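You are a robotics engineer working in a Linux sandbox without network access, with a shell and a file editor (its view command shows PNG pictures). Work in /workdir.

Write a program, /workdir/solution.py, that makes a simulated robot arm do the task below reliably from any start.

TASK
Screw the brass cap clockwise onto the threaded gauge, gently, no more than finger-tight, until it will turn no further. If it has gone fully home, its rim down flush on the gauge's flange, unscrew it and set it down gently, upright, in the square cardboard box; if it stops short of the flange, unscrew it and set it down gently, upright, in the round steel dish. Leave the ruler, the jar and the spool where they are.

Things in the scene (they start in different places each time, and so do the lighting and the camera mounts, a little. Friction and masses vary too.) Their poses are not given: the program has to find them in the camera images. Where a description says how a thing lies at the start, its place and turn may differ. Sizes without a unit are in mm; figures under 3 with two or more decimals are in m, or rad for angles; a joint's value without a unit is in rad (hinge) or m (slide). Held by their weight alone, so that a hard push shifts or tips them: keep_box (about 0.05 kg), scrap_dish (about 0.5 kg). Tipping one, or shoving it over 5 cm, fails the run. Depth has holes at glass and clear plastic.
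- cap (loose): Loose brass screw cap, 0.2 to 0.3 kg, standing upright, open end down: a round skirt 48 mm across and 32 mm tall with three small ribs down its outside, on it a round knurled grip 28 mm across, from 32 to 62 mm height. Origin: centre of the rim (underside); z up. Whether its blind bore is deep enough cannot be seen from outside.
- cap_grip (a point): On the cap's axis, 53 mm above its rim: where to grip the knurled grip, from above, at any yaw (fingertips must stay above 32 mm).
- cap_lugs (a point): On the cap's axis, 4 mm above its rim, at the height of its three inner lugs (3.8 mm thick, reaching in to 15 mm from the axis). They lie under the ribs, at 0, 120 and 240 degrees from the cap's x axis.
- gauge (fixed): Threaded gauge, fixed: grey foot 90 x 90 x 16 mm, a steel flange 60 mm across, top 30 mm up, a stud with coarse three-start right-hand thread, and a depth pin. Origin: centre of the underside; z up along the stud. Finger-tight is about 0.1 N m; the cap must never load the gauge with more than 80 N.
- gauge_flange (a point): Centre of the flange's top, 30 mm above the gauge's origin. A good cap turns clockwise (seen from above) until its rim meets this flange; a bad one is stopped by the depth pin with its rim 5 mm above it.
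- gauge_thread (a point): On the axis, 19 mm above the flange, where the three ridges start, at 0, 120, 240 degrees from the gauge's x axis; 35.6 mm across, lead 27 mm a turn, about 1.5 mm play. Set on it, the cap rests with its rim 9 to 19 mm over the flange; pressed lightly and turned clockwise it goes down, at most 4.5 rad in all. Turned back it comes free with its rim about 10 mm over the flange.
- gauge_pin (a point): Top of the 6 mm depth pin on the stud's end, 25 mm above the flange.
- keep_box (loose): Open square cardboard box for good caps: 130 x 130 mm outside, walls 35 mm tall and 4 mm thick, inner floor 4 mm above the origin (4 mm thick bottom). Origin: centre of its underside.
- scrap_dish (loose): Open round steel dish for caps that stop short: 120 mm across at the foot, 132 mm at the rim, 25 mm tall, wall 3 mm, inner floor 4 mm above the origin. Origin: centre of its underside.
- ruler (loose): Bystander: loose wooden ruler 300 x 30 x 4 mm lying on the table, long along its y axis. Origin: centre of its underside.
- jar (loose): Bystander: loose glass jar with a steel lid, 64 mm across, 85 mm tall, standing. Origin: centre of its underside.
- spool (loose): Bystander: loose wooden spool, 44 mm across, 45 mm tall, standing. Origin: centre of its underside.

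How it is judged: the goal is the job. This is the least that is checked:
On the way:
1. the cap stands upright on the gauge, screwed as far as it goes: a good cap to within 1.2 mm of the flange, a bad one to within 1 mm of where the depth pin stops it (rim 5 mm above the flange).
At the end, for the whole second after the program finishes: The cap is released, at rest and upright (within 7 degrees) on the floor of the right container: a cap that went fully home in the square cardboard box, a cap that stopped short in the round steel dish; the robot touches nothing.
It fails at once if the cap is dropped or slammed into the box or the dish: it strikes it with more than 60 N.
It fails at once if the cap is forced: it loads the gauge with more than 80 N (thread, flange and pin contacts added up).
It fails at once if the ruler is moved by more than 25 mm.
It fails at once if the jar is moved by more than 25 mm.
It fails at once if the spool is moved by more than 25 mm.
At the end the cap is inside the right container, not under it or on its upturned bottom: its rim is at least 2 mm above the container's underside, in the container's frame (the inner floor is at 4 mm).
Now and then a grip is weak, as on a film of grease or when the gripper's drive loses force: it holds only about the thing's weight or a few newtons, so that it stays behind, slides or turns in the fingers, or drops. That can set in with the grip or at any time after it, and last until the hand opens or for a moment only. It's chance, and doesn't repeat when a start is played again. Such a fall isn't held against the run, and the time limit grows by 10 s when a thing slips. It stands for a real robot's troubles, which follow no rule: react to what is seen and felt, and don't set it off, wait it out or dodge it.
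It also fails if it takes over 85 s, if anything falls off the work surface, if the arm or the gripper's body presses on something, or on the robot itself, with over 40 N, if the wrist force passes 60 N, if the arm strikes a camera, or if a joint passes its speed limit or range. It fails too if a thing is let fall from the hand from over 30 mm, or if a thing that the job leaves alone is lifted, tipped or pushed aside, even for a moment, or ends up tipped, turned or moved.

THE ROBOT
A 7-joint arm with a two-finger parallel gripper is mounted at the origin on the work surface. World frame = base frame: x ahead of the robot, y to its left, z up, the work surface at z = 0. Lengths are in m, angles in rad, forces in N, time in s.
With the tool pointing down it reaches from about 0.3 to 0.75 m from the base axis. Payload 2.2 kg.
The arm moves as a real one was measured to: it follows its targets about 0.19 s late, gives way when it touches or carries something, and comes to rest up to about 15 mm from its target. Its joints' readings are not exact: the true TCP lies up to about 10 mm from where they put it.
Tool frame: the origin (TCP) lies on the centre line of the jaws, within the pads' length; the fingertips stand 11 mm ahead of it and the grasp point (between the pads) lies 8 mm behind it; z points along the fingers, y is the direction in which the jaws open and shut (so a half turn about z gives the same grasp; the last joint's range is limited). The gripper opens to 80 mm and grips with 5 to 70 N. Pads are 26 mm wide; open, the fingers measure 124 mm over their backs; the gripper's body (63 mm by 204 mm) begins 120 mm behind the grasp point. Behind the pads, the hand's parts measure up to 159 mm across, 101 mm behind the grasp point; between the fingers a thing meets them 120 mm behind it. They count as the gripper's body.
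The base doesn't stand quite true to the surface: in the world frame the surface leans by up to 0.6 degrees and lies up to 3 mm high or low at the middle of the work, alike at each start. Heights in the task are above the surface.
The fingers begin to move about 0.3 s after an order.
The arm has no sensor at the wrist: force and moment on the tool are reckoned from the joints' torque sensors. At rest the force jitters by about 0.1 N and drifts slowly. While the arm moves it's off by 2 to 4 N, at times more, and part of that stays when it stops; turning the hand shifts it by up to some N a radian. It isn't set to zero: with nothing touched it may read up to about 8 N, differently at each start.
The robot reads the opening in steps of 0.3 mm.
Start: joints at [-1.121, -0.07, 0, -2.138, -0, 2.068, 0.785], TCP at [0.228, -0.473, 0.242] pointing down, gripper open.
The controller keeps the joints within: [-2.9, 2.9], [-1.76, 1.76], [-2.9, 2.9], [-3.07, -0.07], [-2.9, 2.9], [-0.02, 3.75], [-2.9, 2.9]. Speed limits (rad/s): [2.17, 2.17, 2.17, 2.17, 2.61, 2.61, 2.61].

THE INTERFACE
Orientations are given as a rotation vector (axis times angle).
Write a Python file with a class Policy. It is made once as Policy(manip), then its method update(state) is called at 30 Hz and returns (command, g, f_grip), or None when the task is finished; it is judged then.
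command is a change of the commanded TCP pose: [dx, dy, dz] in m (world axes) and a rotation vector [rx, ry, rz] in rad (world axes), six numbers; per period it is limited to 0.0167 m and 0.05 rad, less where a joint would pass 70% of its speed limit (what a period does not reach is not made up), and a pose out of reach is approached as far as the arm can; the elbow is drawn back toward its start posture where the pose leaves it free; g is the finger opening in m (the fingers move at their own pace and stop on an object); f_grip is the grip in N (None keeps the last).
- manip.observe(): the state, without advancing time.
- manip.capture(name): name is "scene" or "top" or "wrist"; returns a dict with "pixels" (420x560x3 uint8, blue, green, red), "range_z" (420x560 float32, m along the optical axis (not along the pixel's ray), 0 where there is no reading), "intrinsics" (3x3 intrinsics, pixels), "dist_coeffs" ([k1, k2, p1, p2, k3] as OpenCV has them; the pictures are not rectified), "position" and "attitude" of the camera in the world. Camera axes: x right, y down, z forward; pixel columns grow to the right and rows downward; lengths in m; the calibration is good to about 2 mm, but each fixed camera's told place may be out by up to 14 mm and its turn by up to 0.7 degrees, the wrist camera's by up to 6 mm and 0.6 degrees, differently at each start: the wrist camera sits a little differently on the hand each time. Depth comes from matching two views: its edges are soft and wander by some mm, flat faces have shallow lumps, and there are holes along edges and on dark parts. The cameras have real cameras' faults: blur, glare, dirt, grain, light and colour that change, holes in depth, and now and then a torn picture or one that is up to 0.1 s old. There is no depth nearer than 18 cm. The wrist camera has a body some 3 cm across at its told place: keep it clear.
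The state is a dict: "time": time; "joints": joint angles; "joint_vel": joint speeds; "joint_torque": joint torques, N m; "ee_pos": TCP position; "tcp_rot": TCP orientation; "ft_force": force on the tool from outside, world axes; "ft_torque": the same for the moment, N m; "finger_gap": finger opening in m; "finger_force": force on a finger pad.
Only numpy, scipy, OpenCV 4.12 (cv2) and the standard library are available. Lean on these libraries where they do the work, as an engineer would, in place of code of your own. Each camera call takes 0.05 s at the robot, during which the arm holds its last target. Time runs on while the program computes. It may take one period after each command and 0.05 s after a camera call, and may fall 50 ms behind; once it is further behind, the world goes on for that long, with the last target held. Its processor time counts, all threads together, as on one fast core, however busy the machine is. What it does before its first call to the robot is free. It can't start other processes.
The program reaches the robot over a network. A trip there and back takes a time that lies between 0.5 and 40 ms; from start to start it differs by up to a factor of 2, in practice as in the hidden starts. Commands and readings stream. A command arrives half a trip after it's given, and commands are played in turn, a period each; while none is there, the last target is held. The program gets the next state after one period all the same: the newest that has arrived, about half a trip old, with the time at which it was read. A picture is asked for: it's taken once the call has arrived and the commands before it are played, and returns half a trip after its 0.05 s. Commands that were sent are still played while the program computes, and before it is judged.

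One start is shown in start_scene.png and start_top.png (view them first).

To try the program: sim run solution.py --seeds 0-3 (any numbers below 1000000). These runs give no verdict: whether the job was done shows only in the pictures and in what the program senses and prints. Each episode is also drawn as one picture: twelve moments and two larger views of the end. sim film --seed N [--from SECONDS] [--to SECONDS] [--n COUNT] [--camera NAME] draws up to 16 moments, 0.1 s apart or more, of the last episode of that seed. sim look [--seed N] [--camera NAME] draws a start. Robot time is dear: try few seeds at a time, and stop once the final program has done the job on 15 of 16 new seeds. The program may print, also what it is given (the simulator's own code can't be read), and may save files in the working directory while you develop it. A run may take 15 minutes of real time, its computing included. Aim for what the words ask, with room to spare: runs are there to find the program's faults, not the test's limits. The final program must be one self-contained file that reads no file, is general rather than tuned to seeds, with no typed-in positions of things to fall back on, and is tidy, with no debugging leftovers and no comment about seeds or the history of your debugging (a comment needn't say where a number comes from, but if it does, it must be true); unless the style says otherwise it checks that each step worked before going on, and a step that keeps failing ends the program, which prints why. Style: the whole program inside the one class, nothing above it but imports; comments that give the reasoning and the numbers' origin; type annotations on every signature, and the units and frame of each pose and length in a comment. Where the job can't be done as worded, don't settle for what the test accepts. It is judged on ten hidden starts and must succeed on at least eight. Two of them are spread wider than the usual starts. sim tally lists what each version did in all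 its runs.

View /workdir/start_scene.png

View /workdir/start_top.png

```bash
cd /workdir; ls -la; sim --help; sim run --help; sim look --help; sim film --help; nproc; python3 -V; python3 -c "import numpy, scipy, cv2; print(numpy.__version__, scipy.__version__, cv2.__version__)"; python3 -c "import matplotlib"
```

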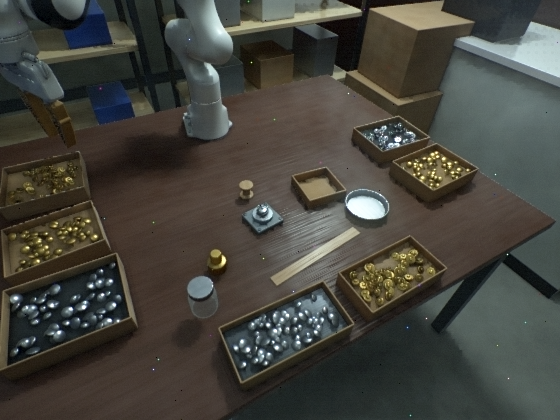

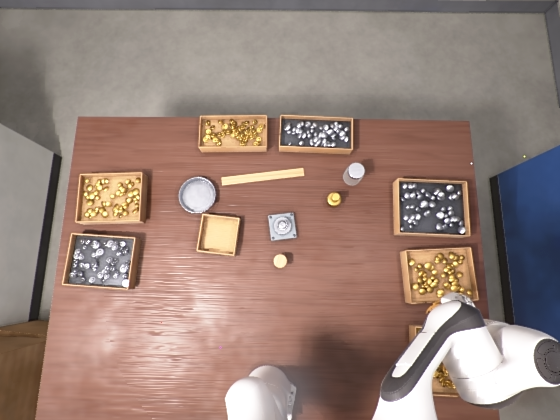

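```text
total 628
drwxr-xr-x  3 agent agent   4096 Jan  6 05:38 .
drwxr-xr-x 23 root  root    4096 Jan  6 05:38 ..
drwxr-xr-x  2 agent agent   4096 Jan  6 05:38 pics
-rw-r--r--  1 agent agent 365037 Jan  1  1970 start_scene.png
-rw-r--r--  1 agent agent 261739 Jan  1  1970 start_top.png
usage: sim [-h] {run,look,film,tally} ...

positional arguments:
  {run,look,film,tally}

options:
  -h, --help            show this help message and exit
usage: sim run [-h] [--seeds SEEDS] [--film] program

positional arguments:
  program

options:
  -h, --help     show this help message and exit
  --seeds SEEDS
  --film
usage: sim look [-h] [--seed SEED] [--camera CAMERA]

options:
  -h, --help       show this help message and exit
  --seed SEED
  --camera CAMERA
usage: sim film [-h] [--seed SEED] [--from START] [--to STOP] [--n N]
                [--camera CAMERA]

options:
  -h, --help       show this help message and exit
  --seed SEED
  --from START
  --to STOP
  --n N
  --camera CAMERA
4
Python 3.13.15
2.3.5 1.16.1 4.12.0
Traceback (most recent call last):
  File "<string>", line 1, in <module>
    import matplotlib
ModuleNotFoundError: No module named 'matplotlib'
```

```bash
cd /workdir; for s in 1 2 3 4 5 6; do sim look --seed $s --camera top; done; sim look --seed 1 --camera wrist; ls pics; sim tally
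```

```text
picture: /workdir/pics/look_1.png
picture: /workdir/pics/look_2.png
picture: /workdir/pics/look_3.png
picture: /workdir/pics/look_4.png
picture: /workdir/pics/look_5.png
picture: /workdir/pics/look_6.png
picture: /workdir/pics/look_7.png
look_1.png
look_2.png
look_3.png
look_4.png
look_5.png
look_6.png
look_7.png
no runs yet
```

```bash
cd /workdir; python3 -c "
import cv2,numpy as np
im=[cv2.imread(f'pics/look_{i}.png') for i in range(1,8)]
print([i.shape for i in im])
cv2.imwrite('m.png',np.vstack([np.hstack(im[0:3]),np.hstack(im[3:6])]))"
```

View /workdir/m.png

View /workdir/pics/look_7.png

```text
[(420, 560, 3), (420, 560, 3), (420, 560, 3), (420, 560, 3), (420, 560, 3), (420, 560, 3), (420, 560, 3)]
```

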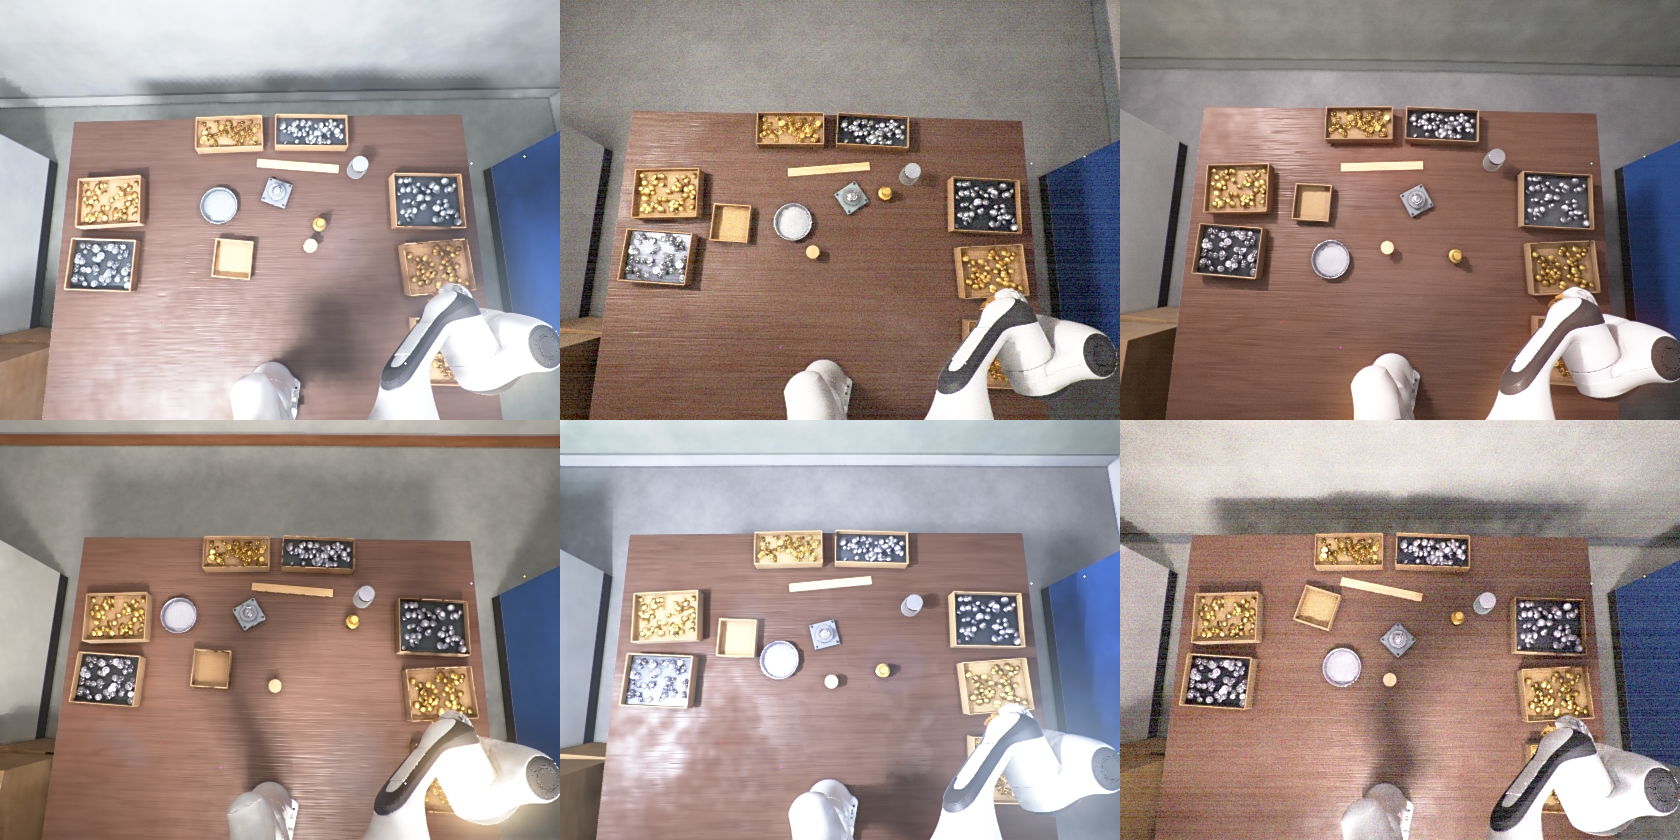

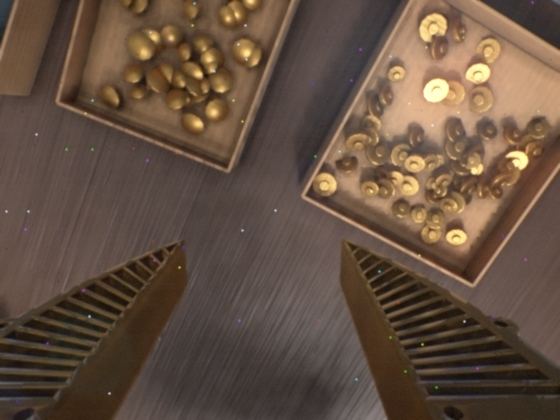

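```bash
mkdir -p /workdir/dev /workdir/data; cd /workdir; cat > dev/explore.py <<'E'
import numpy as np, pickle, time
from scipy.spatial.transform import Rotation as R
class Policy:
    def __init__(s, m):
        s.m=m; s.log=[]; s.caps=[]; s.gen=s.run(); s.g=0.08
        st=m.observe(); print({k:v for k,v in st.items()})
        s.p=np.array(st['ee_pos']); s.R=R.from_rotvec(st['tcp_rot']); s.st=st
    def cap(s,n):
        c=s.m.capture(n); c['name']=n; c['st']=s.m.observe(); s.caps.append(c)
    def move(s,p,yaw,T):
        Rg=R.from_euler('z',yaw)*R.from_euler('x',np.pi)
        p0=s.p.copy(); R0=s.R; d=(Rg*R0.inv()).as_rotvec(); n=int(T*30)
        for i in range(1,n+1):
            u=i/n; u=u**3*(10-15*u+6*u*u)
            pn=p0+(np.array(p)-p0)*u; Rn=R.from_rotvec(d*u)*R0
            c=np.r_[pn-s.p,(Rn*s.R.inv()).as_rotvec()]; s.p=pn; s.R=Rn
            yield c
    def wait(s,T):
        for i in range(int(T*30)): yield np.zeros(6)
    def run(s):
        for n in ['top','top','top','scene','scene','wrist']: s.cap(n)
        yield from s.move([0.45,0,0.25],0,2.5)
        yield from s.wait(1); s.cap('wrist'); s.cap('wrist')
        yield from s.move([0.45,0,0.12],0,1.2)
        yield from s.wait(1); s.cap('wrist'); s.cap('wrist'); s.cap('scene')
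        s.g=0.028
        yield from s.move([0.45,0,0.12],1.5,2)
        yield from s.wait(1); s.cap('wrist')
        yield from s.move([0.45,0,0.12],-1.5,4)
        yield from s.wait(1); s.cap('wrist')
        pickle.dump((s.log,s.caps),open(f'/workdir/data/ex_{int(time.time()*10)}.pkl','wb'))
    def update(s,st):
        s.st=st; s.log.append((st,s.p.copy(),s.R.as_rotvec()))
        c=next(s.gen,None)
        return None if c is None else (c,s.g,20)
E
time sim run dev/explore.py --seeds 1; ls data
```

```text
seed 1: ran (15.95 s, 0.05 s of it while the program computed)
  peaks (forces smoothed over 0.04 s; joint_speed as a share of its limit): {'wrist_N': 1.11, 'joint_speed': 0.53}
  printed:
    {'time': 0.0, 'joints': array([-1.12063999e+00, -7.07410344e-02,  3.45182429e-06, -2.13792364e+00,
            4.94279049e-06,  2.06795242e+00,  7.84992525e-01]), 'joint_vel': array([-5.98306614e-04, -1.21774080e-05,  5.76277348e-04,  3.37925931e-04,
            3.31171511e-04,  6.42057172e-04,  3.03564558e-04]), 'joint_torque': array([  1.1095789 , -28.55847547,   1.08694201,  22.32103854,
             0.66801677,   2.05789028,  -0.06642928]), 'ee_pos': array([ 0.22849239, -0.47281981,  0.24247136]), 'tcp_rot': array([ 2.66085969e+00, -1.66939524e+00,  1.02759816e-03]), 'ft_force': array([-0.15266063, -4.38496642, -1.29470777]), 'ft_torque': array([-0.01178808,  0.01694239, -0.06999916]), 'finger_force': 0.0, 'finger_gap': 0.08061900000000001}
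seed 1 drawn, picture: /workdir/pics/film_1_1.png
1 run
ex_17992139772.pkl

real	0m11.565s
user	0m0.017s
sys	0m0.009s
```

```bash
cd /workdir; cat > dev/v1.py <<'E'
import pickle,glob,numpy as np,cv2
from scipy.spatial.transform import Rotation as R
np.set_printoptions(precision=4,suppress=True,linewidth=200)
log,caps=pickle.load(open(sorted(glob.glob('data/ex_*'))[-1],'rb'))
def cloud(c):
    u,v=np.meshgrid(np.arange(560.),np.arange(420.))
    n=cv2.undistortPoints(np.stack([u,v],-1).reshape(-1,1,2),np.array(c['intrinsics']),np.array(c['dist_coeffs'])).reshape(420,560,2)
    P=np.dstack([n,np.ones((420,560))])*c['range_z'][...,None]
    return P@R.from_rotvec(c['attitude']).as_matrix().T+c['position']
ims=[]
for c in caps:
    st=c['st'];Rt=R.from_rotvec(st['tcp_rot'])
    print(c['name'],list(c.keys()) if c is caps[0] else '',c['position'],c['attitude'],np.array(c['intrinsics']).ravel()[[0,4,2,5]],c['dist_coeffs'])
    if c['name']=='wrist': print('   rel',Rt.inv().apply(c['position']-st['ee_pos']),(Rt.inv()*R.from_rotvec(c['attitude'])).as_matrix().ravel())
    P=cloud(c); h=cv2.applyColorMap(np.clip((P[...,2]+.02)/.11*255,0,255).astype(np.uint8),cv2.COLORMAP_TURBO); h[c['range_z']==0]=0
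    ims.append(np.vstack([c['pixels'],h]))
cv2.imwrite('m.png',np.hstack([ims[i] for i in (0,3,6)]))
cv2.imwrite('m2.png',np.hstack([ims[i] for i in (8,11,12)]))
for st,p,r in log[::6]:
    print(f"{st['time']:.2f}",(st['ee_pos']-p)*1e3,(R.from_rotvec(st['tcp_rot'])*R.from_rotvec(r).inv()).as_rotvec(),st['ft_force'].round(2),st['ft_torque'].round(3),round(st['joints'][6],2),st['joint_torque'][6].round(3),st['finger_gap'])
E
python3 dev/v1.py
```

View /workdir/m.png

View /workdir/m2.png

```text
top ['pixels', 'range_z', 'intrinsics', 'dist_coeffs', 'position', 'attitude', 'name', 'st'] [ 0.3447 -0.0297  1.2012] [-2.0942  2.1381 -0.1921] [342.4925 342.0987 279.115  208.6513] [-0.0547  0.0615  0.0004  0.0008 -0.0205]
top  [ 0.3447 -0.0297  1.2012] [-2.0942  2.1381 -0.1921] [342.4925 342.0987 279.115  208.6513] [-0.0547  0.0615  0.0004  0.0008 -0.0205]
top  [ 0.3447 -0.0297  1.2012] [-2.0942  2.1381 -0.1921] [342.4925 342.0987 279.115  208.6513] [-0.0547  0.0615  0.0004  0.0008 -0.0205]
scene  [ 1.1254 -0.3719  0.6999] [-2.094  -1.1806  0.478 ] [333.8562 333.5238 273.6725 208.4938] [0. 0. 0. 0. 0.]
scene  [ 1.1254 -0.3719  0.6999] [-2.094  -1.1806  0.478 ] [333.8562 333.5238 273.6725 208.4938] [0. 0. 0. 0. 0.]
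wrist  [ 0.2543 -0.5385  0.4171] [ 0.6846 -2.9893 -0.3651] [378.35  378.175 280.375 209.85 ] [-0.028   0.0185  0.      0.      0.    ]
   rel [ 0.0705  0.0053 -0.1745] [-0.     -0.9705 -0.2413  1.      0.0002 -0.0009  0.0009 -0.2413  0.9705]
wrist  [ 0.5144 -0.0045  0.422 ] [ 2.1018 -2.0912 -0.2742] [378.35  378.175 280.375 209.85 ] [-0.028   0.0185  0.      0.      0.    ]
   rel [ 0.0705  0.0053 -0.1745] [-0.0011 -0.9705 -0.2412  1.     -0.0009 -0.0008  0.0006 -0.2412  0.9705]
wrist  [ 0.5144 -0.0045  0.422 ] [ 2.1033 -2.0896 -0.2746] [378.35  378.175 280.375 209.85 ] [-0.028   0.0185  0.      0.      0.    ]
   rel [ 0.0705  0.0053 -0.1745] [-0.0012 -0.9705 -0.2412  1.     -0.001  -0.0008  0.0005 -0.2412  0.9705]
wrist  [ 0.5202 -0.0049  0.2938] [ 2.1011 -2.082  -0.2888] [378.35  378.175 280.375 209.85 ] [-0.028   0.0185  0.      0.      0.    ]
   rel [ 0.0705  0.0053 -0.1745] [-0.     -0.9704 -0.2413  1.      0.0002 -0.0008  0.0009 -0.2413  0.9704]
wrist  [ 0.5202 -0.0049  0.2938] [ 2.1011 -2.082  -0.2888] [378.35  378.175 280.375 209.85 ] [-0.028   0.0185  0.      0.      0.    ]
   rel [ 0.0705  0.0053 -0.1745] [-0.     -0.9705 -0.2413  1.      0.0002 -0.0008  0.0009 -0.2413  0.9705]
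scene  [ 1.1254 -0.3719  0.6999] [-2.094  -1.1806  0.478 ] [333.8562 333.5238 273.6725 208.4938] [0. 0. 0. 0. 0.]
wrist  [0.4617 0.0713 0.2962] [ 2.9076 -0.1326 -0.0349] [378.35  378.175 280.375 209.85 ] [-0.028   0.0185  0.      0.      0.    ]
   rel [ 0.0705  0.0053 -0.1745] [-0.     -0.9705 -0.2413  1.      0.0002 -0.0008  0.0008 -0.2413  0.9705]
wrist  [ 0.4505 -0.0716  0.2949] [ 0.1263 -3.0945 -0.3873] [378.35  378.175 280.375 209.85 ] [-0.028   0.0185  0.      0.      0.    ]
   rel [ 0.0705  0.0053 -0.1745] [-0.     -0.9705 -0.2411  1.      0.0002 -0.0008  0.0008 -0.2411  0.9705]
0.00 [0. 0. 0.] [0. 0. 0.] [-0.15 -4.38 -1.29] [-0.012  0.017 -0.07 ] 0.78 -0.066 0.08061900000000001
0.61 [-1.0048 -2.1339 -0.0313] [ 0.      0.     -0.0051] [-0.16 -4.36 -1.52] [-0.012  0.024 -0.064] 0.78 -0.088 0.08061900000000001
0.81 [ -5.5816 -14.0814  -0.4685] [ 0.0004  0.0002 -0.0323] [-1.44 -4.39 -1.37] [-0.009  0.096 -0.158] 0.79 -0.335 0.079921
1.01 [-11.2266 -34.278   -3.9497] [ 0.0062  0.0043 -0.079 ] [-1.94 -4.48 -0.49] [-0.161  0.088 -0.195] 0.78 -0.591 0.079921
1.21 [-16.5138 -54.4649  -6.2366] [ 0.0105  0.0113 -0.1221] [ 0.26 -4.25 -0.22] [-0.223  0.017 -0.039] 0.77 -0.413 0.079921
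1.41 [-21.0288 -70.8835  -5.6401] [ 0.0049  0.0207 -0.1542] [ 0.81 -5.18 -0.95] [-0.162  0.019 -0.048] 0.75 -0.398 0.079921
1.61 [-21.8004 -79.1409  -4.7475] [-0.0025  0.0214 -0.1743] [ 2.26 -2.42 -2.1 ] [ 0.02  -0.003  0.095] 0.73 -0.245 0.079921
1.81 [-20.9089 -77.8599  -4.1669] [-0.0083  0.0169 -0.1794] [ 0.44 -1.2  -2.29] [ 0.108  0.094 -0.04 ] 0.71 -0.378 0.079921
2.01 [-20.1877 -69.2415  -3.3726] [-0.0151  0.0112 -0.1683] [ 3.02  0.09 -0.64] [ 0.054 -0.069  0.155] 0.7 -0.201 0.079921
2.21 [-19.7321 -55.8121  -3.6101] [-0.021   0.0062 -0.142 ] [ 4.05  0.52 -1.78] [0.175 0.002 0.167] 0.7 -0.153 0.079921
2.41 [-22.594  -40.1671  -4.025 ] [-0.029   0.0041 -0.1046] [ 2.51  4.2  -2.23] [0.284 0.105 0.363] 0.7 0.111 0.079921
2.61 [-18.617  -23.8362  -1.2856] [-0.0299 -0.0025 -0.0629] [ 2.22  3.19 -2.28] [0.242 0.142 0.253] 0.7 0.019 0.079921
2.81 [-11.8537  -8.7509  -1.2846] [-0.0199 -0.0017 -0.029 ] [ 2.24  3.61 -1.97] [0.199 0.118 0.311] 0.7 0.103 0.079921
3.01 [-7.4496 -0.1775 -2.4549] [-0.0101  0.0016 -0.011 ] [ 0.84  2.77 -1.19] [0.106 0.075 0.21 ] 0.7 0.03 0.079921
3.21 [-6.3968  1.2248 -2.7091] [ 0.0002  0.0024 -0.0097] [ 1.66  2.65 -1.13] [0.048 0.051 0.247] 0.7 0.103 0.079921
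3.41 [-6.3105  2.3835 -2.4925] [ 0.0083  0.0021 -0.0085] [ 1.17  2.73 -0.61] [0.045 0.052 0.245] 0.7 0.221 0.079921
3.61 [-6.3689  2.9994 -2.265 ] [ 0.0115  0.002  -0.004 ] [ 1.88  3.53 -1.18] [0.066 0.074 0.318] 0.7 0.44 0.079921
3.81 [-6.5003  3.0005 -2.2444] [0.0129 0.0024 0.0007] [ 1.6   3.95 -2.1 ] [0.078 0.134 0.359] 0.7 0.601 0.079921
4.15 [-6.6626  2.9567 -1.6474] [0.0148 0.0031 0.0069] [ 1.76  4.17 -2.04] [0.094 0.135 0.374] 0.7 0.728 0.079921
4.35 [-6.8369  2.9011 10.6307] [0.015  0.0045 0.0086] [ 0.75  4.65 -1.88] [0.105 0.18  0.383] 0.7 0.789 0.079921
4.55 [-3.9932  3.0444 34.9976] [0.0157 0.0038 0.0086] [ 1.74  4.05 -0.96] [0.087 0.127 0.36 ] 0.71 0.745 0.079921
4.75 [-1.7072  2.6948 45.9561] [0.0157 0.0023 0.0077] [3.   3.69 0.55] [ 0.027 -0.072  0.345] 0.71 0.756 0.079921
4.95 [-2.4388  2.3207 36.6532] [0.0152 0.0056 0.0071] [ 3.29  1.33 -1.41] [-0.005  0.012  0.185] 0.72 0.58 0.079921
5.15 [-3.6301  2.3065 15.9542] [0.0157 0.0107 0.0069] [3.46 4.02 0.62] [ 0.018 -0.182  0.402] 0.73 0.801 0.079921
5.35 [-3.5059  2.5832  1.4698] [0.0171 0.0151 0.0068] [3.09 3.84 0.01] [ 0.029 -0.155  0.368] 0.74 0.766 0.079921
5.55 [-2.9498  2.7687  0.093 ] [0.0174 0.0145 0.0069] [2.62 3.46 0.9 ] [ 0.015 -0.14   0.337] 0.74 0.744 0.079921
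5.75 [-2.8192  2.9092  0.2033] [0.0174 0.014  0.0069] [2.35 3.42 0.92] [ 0.009 -0.148  0.305] 0.74 0.72 0.079921
5.95 [-2.7911  2.8849  0.263 ] [0.0174 0.0139 0.0069] [2.05 3.44 0.82] [ 0.007 -0.135  0.315] 0.74 0.717 0.079921
6.15 [-2.7591  2.8598  0.3453] [0.0173 0.0138 0.0069] [1.96 3.36 0.94] [ 0.013 -0.125  0.312] 0.74 0.717 0.079921
6.56 [-2.7441  2.9441  0.4131] [0.0173 0.0137 0.0052] [2.09 3.24 0.79] [ 0.024 -0.122  0.315] 0.74 0.726 0.079921
6.76 [-2.7258  2.81    0.4422] [ 0.0164  0.014  -0.0317] [1.85 3.38 1.01] [ 0.003 -0.124  0.305] 0.74 0.427 0.079921
6.96 [-2.7533  3.3794  0.4749] [ 0.0116  0.0146 -0.1248] [3.16 3.97 0.96] [ 0.026 -0.161  0.362] 0.73 -0.099 0.065961
7.16 [-2.7553  3.9613  0.5115] [ 0.01    0.015  -0.2157] [ 1.92  3.03 -0.86] [0.028 0.003 0.255] 0.63 -0.163 0.046068000000000005
7.36 [-2.6183  3.6079  0.6274] [ 0.0097  0.0149 -0.2846] [0.98 3.16 0.06] [-0.002 -0.028  0.255] 0.44 -0.131 0.029316000000000002
7.56 [-2.424   3.5104  0.7263] [ 0.01    0.0144 -0.3155] [ 0.3   5.36 -0.37] [0.029 0.029 0.423] 0.19 0.078 0.02792
7.76 [-2.1779  3.604   0.8616] [ 0.0107  0.0136 -0.3009] [1.3  6.43 1.  ] [ 0.091 -0.111  0.406] -0.08 0.09 0.02792
7.96 [-2.0441  3.6996  0.9222] [ 0.0117  0.0129 -0.2446] [-0.29  5.37 -0.19] [-0.006 -0.003  0.333] -0.33 0.037 0.02792
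8.16 [-1.9913  3.7902  0.9396] [ 0.0126  0.0122 -0.1619] [-1.59  8.2   0.16] [0.064 0.006 0.49 ] -0.53 0.189 0.02792
8.36 [-1.9725  3.8856  0.9491] [ 0.0133  0.0117 -0.0796] [-4.    6.12 -0.11] [-0.011  0.068  0.547] -0.65 0.217 0.02792
8.56 [-1.9903  3.9629  0.9439] [ 0.0133  0.0114 -0.0339] [-4.78  7.04 -0.14] [0.013 0.08  0.604] -0.69 0.235 0.02792
8.76 [-1.9916  3.9547  0.9392] [ 0.0131  0.0113 -0.0241] [-4.98  7.34 -0.04] [-0.003  0.088  0.609] -0.7 0.224 0.02792
8.96 [-2.0036  3.9656  0.9302] [ 0.0131  0.0114 -0.0224] [-5.26  7.45 -0.06] [0.01  0.083 0.626] -0.7 0.237 0.02792
9.16 [-2.0043  3.9667  0.9317] [ 0.013   0.0114 -0.022 ] [-5.08  7.27  0.12] [0.01  0.091 0.621] -0.7 0.211 0.02792
9.36 [-1.992   3.9586  0.9283] [ 0.0131  0.0113 -0.0221] [-5.14  7.31 -0.03] [0.02  0.089 0.629] -0.7 0.214 0.02792
9.62 [-1.9982  3.962   0.9411] [ 0.013   0.0113 -0.0215] [-5.03  7.31  0.13] [0.02  0.076 0.625] -0.7 0.213 0.02792
9.82 [-2.0071  3.9609  0.9304] [ 0.0131  0.0113 -0.0106] [-5.21  7.34  0.07] [0.022 0.089 0.632] -0.7 0.325 0.02792
10.03 [-1.9993  3.9578  0.9257] [0.0133 0.011  0.0262] [-5.2   7.37  0.06] [0.028 0.086 0.63 ] -0.7 0.903 0.02792
10.22 [-1.9856  3.7242  0.9423] [0.0137 0.0106 0.0788] [-4.17  6.93 -0.58] [-0.034  0.088  0.558] -0.68 0.978 0.02792
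10.43 [-1.9887  3.7091  0.9414] [0.0139 0.0103 0.1256] [-3.38  7.21  0.27] [0.03  0.042 0.533] -0.62 0.94 0.02792
10.62 [-1.989   3.708   0.9409] [0.0142 0.01   0.172 ] [-1.44  7.33 -1.65] [-0.087  0.092  0.444] -0.5 0.835 0.02792
10.82 [-1.9973  3.6609  0.935 ] [0.0144 0.0097 0.2159] [-0.13  7.65 -0.69] [0.021 0.013 0.426] -0.35 0.813 0.02792
11.03 [-1.9866  3.3299  0.9369] [0.0138 0.0095 0.2543] [ 0.95  8.05 -1.72] [-0.005  0.085  0.49 ] -0.16 0.855 0.02792
11.22 [-2.0029  3.0666  0.9153] [0.0127 0.0096 0.2846] [-0.09  4.28 -1.51] [-0.04   0.116  0.337] 0.07 0.692 0.02792
11.43 [-1.9882  2.795   0.9224] [0.0114 0.0096 0.3049] [ 2.43  4.35 -1.06] [0.023 0.022 0.319] 0.33 0.664 0.02792
11.62 [-2.0042  2.4624  0.8877] [0.0101 0.0098 0.3136] [ 2.77  3.29 -2.29] [0.06  0.103 0.304] 0.6 0.633 0.02792
11.82 [-2.0271  2.1543  0.8478] [0.0089 0.0102 0.3105] [ 1.76  1.17 -1.84] [0.055 0.082 0.149] 0.88 0.474 0.02792
12.03 [-2.0398  1.8636  0.8178] [0.0076 0.0104 0.2957] [ 3.57 -0.58 -1.43] [ 0.047 -0.023  0.144] 1.15 0.458 0.02792
12.22 [-2.0666  1.5932  0.7796] [0.0065 0.0108 0.2701] [ 1.56  0.15 -0.64] [ 0.058 -0.029  0.112] 1.41 0.433 0.02792
12.43 [-2.0659  1.3787  0.7611] [0.0055 0.011  0.2352] [ 0.98 -2.02  0.37] [-0.071 -0.085  0.009] 1.64 0.319 0.02792
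12.62 [-2.0782  1.2258  0.7372] [0.0048 0.0112 0.1936] [ 0.39 -1.07  0.06] [-0.017 -0.078  0.005] 1.84 0.331 0.02792
12.82 [-2.0876  1.1264  0.7291] [0.0043 0.0113 0.1484] [-0.8  -2.73 -0.75] [ 0.002 -0.061 -0.081] 2.0 0.26 0.02792
13.03 [-2.0758  1.1022  0.7258] [0.0041 0.0114 0.1034] [-0.63 -4.4  -0.36] [-0.069 -0.082 -0.019] 2.12 0.331 0.02792
13.22 [-2.0757  1.1219  0.736 ] [0.0038 0.0115 0.0632] [-1.71 -4.2  -0.77] [-0.044 -0.064 -0.089] 2.2 0.271 0.02792
13.43 [-2.0809  1.1014  0.726 ] [0.0037 0.0115 0.0331] [-0.76 -4.05 -0.24] [-0.086 -0.084  0.001] 2.24 0.374 0.02792
13.62 [-2.0667  1.1107  0.7483] [0.0036 0.0115 0.0188] [-0.6  -3.63 -0.17] [-0.069 -0.085 -0.008] 2.25 0.387 0.02792
13.82 [-2.0716  1.0921  0.7363] [0.0036 0.0115 0.0155] [-0.67 -3.29 -0.55] [-0.037 -0.093  0.014] 2.26 0.413 0.02792
14.03 [-2.0673  0.5292  0.7456] [0.0037 0.0115 0.0139] [-0.68 -3.38 -0.74] [-0.024 -0.095 -0.012] 2.26 0.391 0.02792
14.22 [-2.0811 -0.2527  0.736 ] [0.0041 0.0115 0.012 ] [-0.53 -2.91 -0.57] [-0.028 -0.095  0.007] 2.26 0.38 0.02792
14.43 [-2.0519 -0.2166  0.7796] [0.0046 0.0114 0.0119] [-0.74 -3.03 -0.69] [-0.023 -0.093 -0.022] 2.26 0.371 0.02792
```

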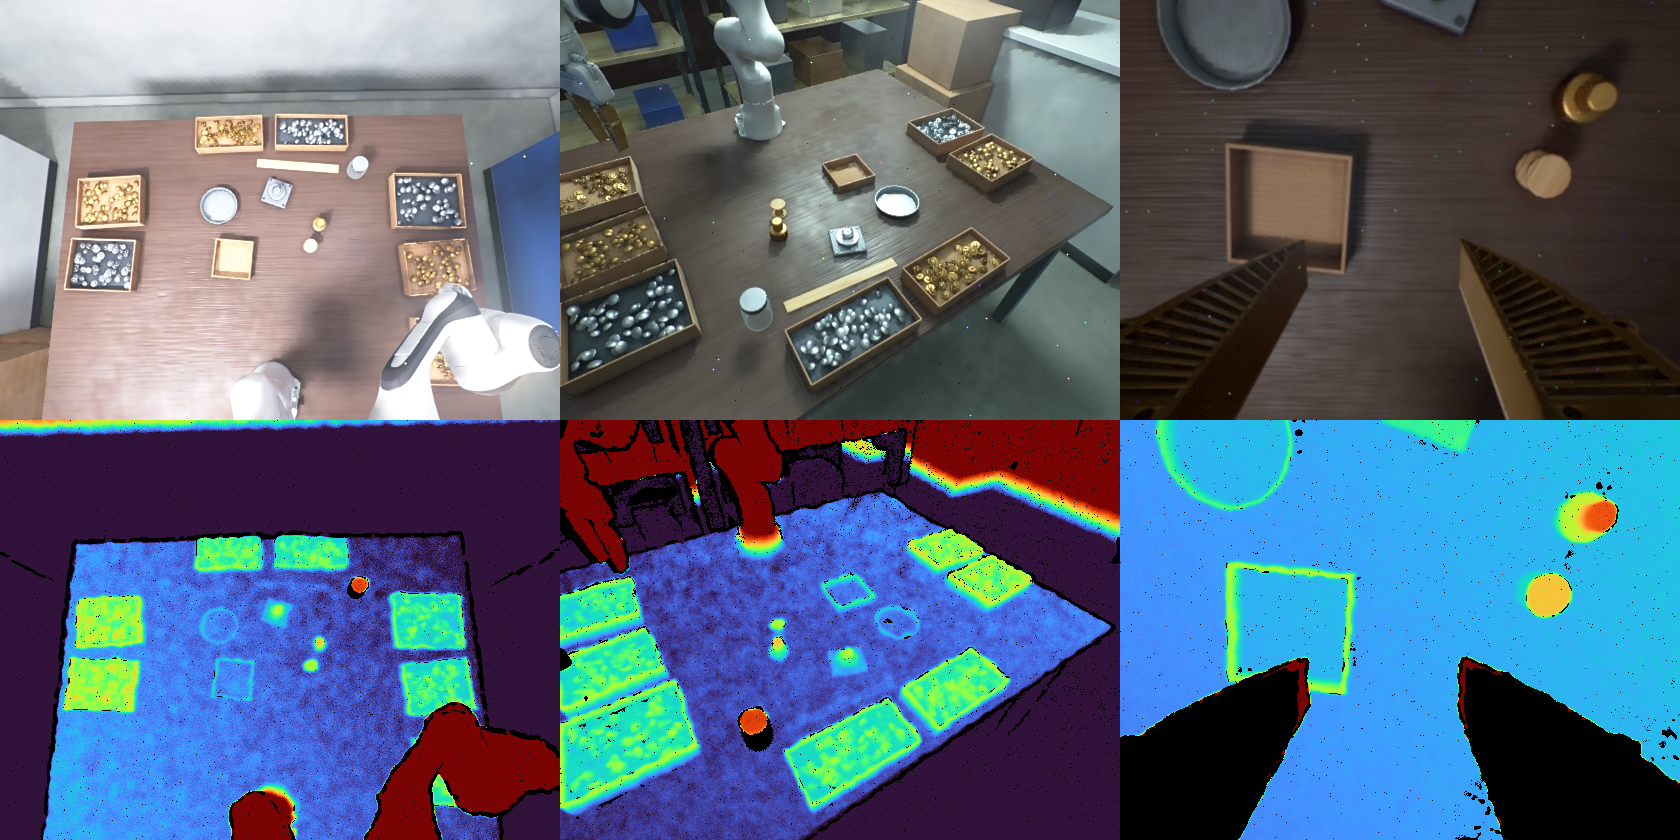

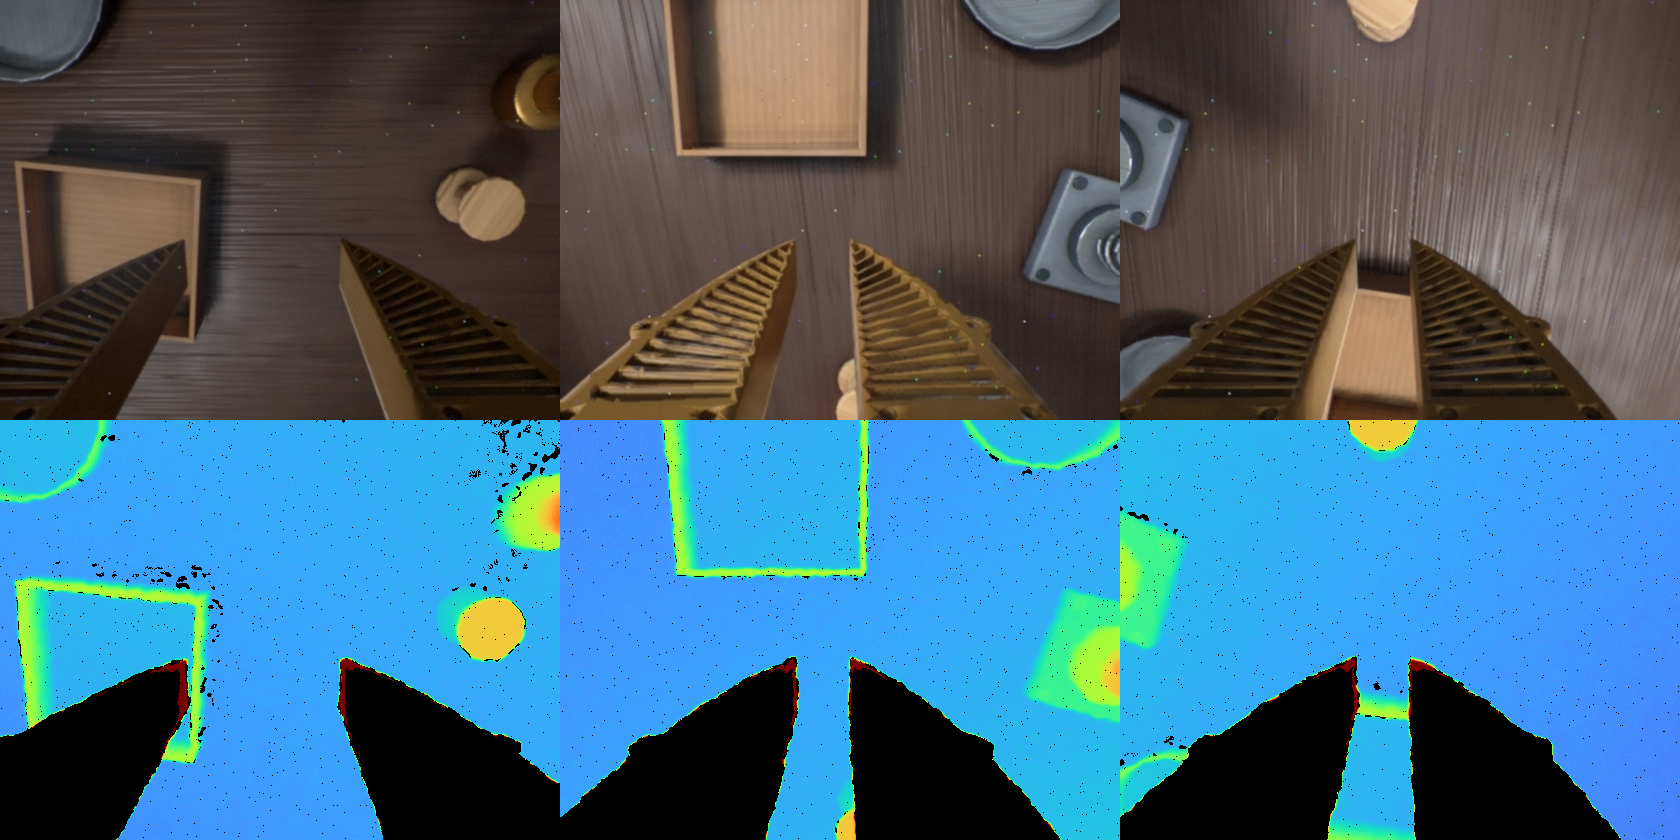

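```bash
cd /workdir; cat > dev/snap.py <<'E'
import numpy as np, pickle, time
class Policy:
    def __init__(s, m): s.m=m
    def update(s,st):
        caps=[]
        for n in ['top','top','top','scene','wrist']:
            c=s.m.capture(n); c['name']=n; c['st']=s.m.observe(); caps.append(c)
        pickle.dump(caps,open(f'/workdir/data/snap_{time.time_ns()}.pkl','wb'))
        return None
E
time sim run dev/snap.py --seeds 2-15 | grep -v drawn | tail -8
cat > dev/common.py <<'E'
import pickle,glob,numpy as np,cv2
from scipy.spatial.transform import Rotation as R
np.set_printoptions(precision=4,suppress=True,linewidth=200)
def cloud(c):
    u,v=np.meshgrid(np.arange(560.),np.arange(420.))
    n=cv2.undistortPoints(np.stack([u,v],-1).reshape(-1,1,2),np.array(c['intrinsics']),np.array(c['dist_coeffs'])).reshape(420,560,2)
    P=np.dstack([n,np.ones((420,560))])*c['range_z'][...,None]
    return P@R.from_rotvec(c['attitude']).as_matrix().T+c['position']
def heat(h,lo=-.01,hi=.09): return cv2.applyColorMap(np.clip((np.nan_to_num(h,nan=lo)-lo)/(hi-lo)*255,0,255).astype(np.uint8),cv2.COLORMAP_TURBO)
def grid(ims,n):
    ims=list(ims)
    while len(ims)%n: ims.append(ims[0]*0)
    return np.vstack([np.hstack(ims[i:i+n]) for i in range(0,len(ims),n)])
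E
cat > dev/v2.py <<'E'
from common import *
ims=[];w=[]
for f in sorted(glob.glob('data/snap_*')):
    caps=pickle.load(open(f,'rb')); c=caps[4]; st=c['st'];Rt=R.from_rotvec(st['tcp_rot'])
    print(Rt.inv().apply(c['position']-st['ee_pos']),(Rt.inv()*R.from_rotvec(c['attitude'])).as_euler('xyz'),c['intrinsics'].ravel()[[0,2,5]],caps[0]['position'], st['ee_pos'], np.std((caps[0]['range_z']-caps[1]['range_z'])[280:330,150:250]))
    w.append(c['pixels'][220:320,150:400])
    t=dict(caps[0]); t['range_z']=np.median([k['range_z'] for k in caps[:3]],0)
    P=cloud(t); ims.append(np.vstack([t['pixels'][110:310,120:420],heat(P[110:310,120:420,2],-.02,.07)]))
cv2.imwrite('m.png',grid(ims,5)); cv2.imwrite('m2.png',cv2.resize(grid(w,3),None,fx=2,fy=2))
E
python3 dev/v2.py
```

View /workdir/m.png

View /workdir/m2.png

```text
  peaks (forces smoothed over 0.04 s; joint_speed as a share of its limit): {'wrist_N': 0.07, 'joint_speed': 0.0}
seed 13: ran (1.67 s)
  peaks (forces smoothed over 0.04 s; joint_speed as a share of its limit): {'wrist_N': 0.07, 'joint_speed': 0.0}
seed 14: ran (1.67 s)
  peaks (forces smoothed over 0.04 s; joint_speed as a share of its limit): {'wrist_N': 0.07, 'joint_speed': 0.0}
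seed 15: ran (1.69 s)
  peaks (forces smoothed over 0.04 s; joint_speed as a share of its limit): {'wrist_N': 0.07, 'joint_speed': 0.0}
14 run
[ 0.0705  0.0053 -0.1745] [-0.2437 -0.0009  1.5708] [378.35  280.375 209.85 ] [ 0.3474 -0.044   1.201 ] [ 0.2285 -0.4728  0.2425] 0.09517788
[ 0.0705  0.0053 -0.1745] [-0.2437 -0.0008  1.5708] [378.35  280.375 209.85 ] [ 0.3631 -0.0166  1.2154] [ 0.2285 -0.4728  0.2425] 0.106359184
[ 0.0705  0.0053 -0.1745] [-0.2437 -0.0008  1.5708] [378.35  280.375 209.85 ] [ 0.3752 -0.0329  1.2145] [ 0.2285 -0.4728  0.2425] 0.097498216
[ 0.0705  0.0053 -0.1745] [-0.2437 -0.0008  1.5708] [378.35  280.375 209.85 ] [ 0.3587 -0.0205  1.1911] [ 0.2285 -0.4728  0.2425] 0.103369184
[ 0.0705  0.0053 -0.1745] [-0.2437 -0.0009  1.5708] [378.35  280.375 209.85 ] [ 0.3824 -0.0445  1.1991] [ 0.2285 -0.4728  0.2425] 0.114127934
[ 0.0705  0.0053 -0.1745] [-0.2437 -0.0008  1.5708] [378.35  280.375 209.85 ] [ 0.3394 -0.0433  1.1872] [ 0.2285 -0.4728  0.2425] 0.11882177
[ 0.0705  0.0053 -0.1745] [-0.2437 -0.0009  1.5708] [378.35  280.375 209.85 ] [ 0.3806 -0.0277  1.2037] [ 0.2285 -0.4728  0.2425] 0.11778657
[ 0.0705  0.0053 -0.1745] [-0.2437 -0.0009  1.5708] [378.35  280.375 209.85 ] [ 0.3643 -0.0286  1.2097] [ 0.2285 -0.4728  0.2425] 0.11666269
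[ 0.0705  0.0053 -0.1745] [-0.2437 -0.0008  1.5708] [378.35  280.375 209.85 ] [ 0.3863 -0.0468  1.2129] [ 0.2285 -0.4728  0.2425] 0.1079862
[ 0.0705  0.0053 -0.1745] [-0.2437 -0.0008  1.5708] [378.35  280.375 209.85 ] [ 0.3515 -0.0407  1.2149] [ 0.2285 -0.4728  0.2425] 0.107502334
[ 0.0705  0.0053 -0.1745] [-0.2437 -0.0008  1.5708] [378.35  280.375 209.85 ] [ 0.3642 -0.0247  1.195 ] [ 0.2285 -0.4728  0.2425] 0.1031482
[ 0.0705  0.0053 -0.1745] [-0.2436 -0.0008  1.5708] [378.35  280.375 209.85 ] [ 0.383  -0.0324  1.2143] [ 0.2285 -0.4728  0.2425] 0.09870682
[ 0.0705  0.0053 -0.1745] [-0.2437 -0.0009  1.5708] [378.35  280.375 209.85 ] [ 0.3788 -0.0257  1.2027] [ 0.2285 -0.4728  0.2425] 0.093305804
[ 0.0705  0.0053 -0.1745] [-0.2437 -0.0008  1.5708] [378.35  280.375 209.85 ] [ 0.3607 -0.0294  1.2124] [ 0.2285 -0.4728  0.2425] 0.10908943

real	0m15.225s
user	0m0.017s
sys	0m0.014s
```

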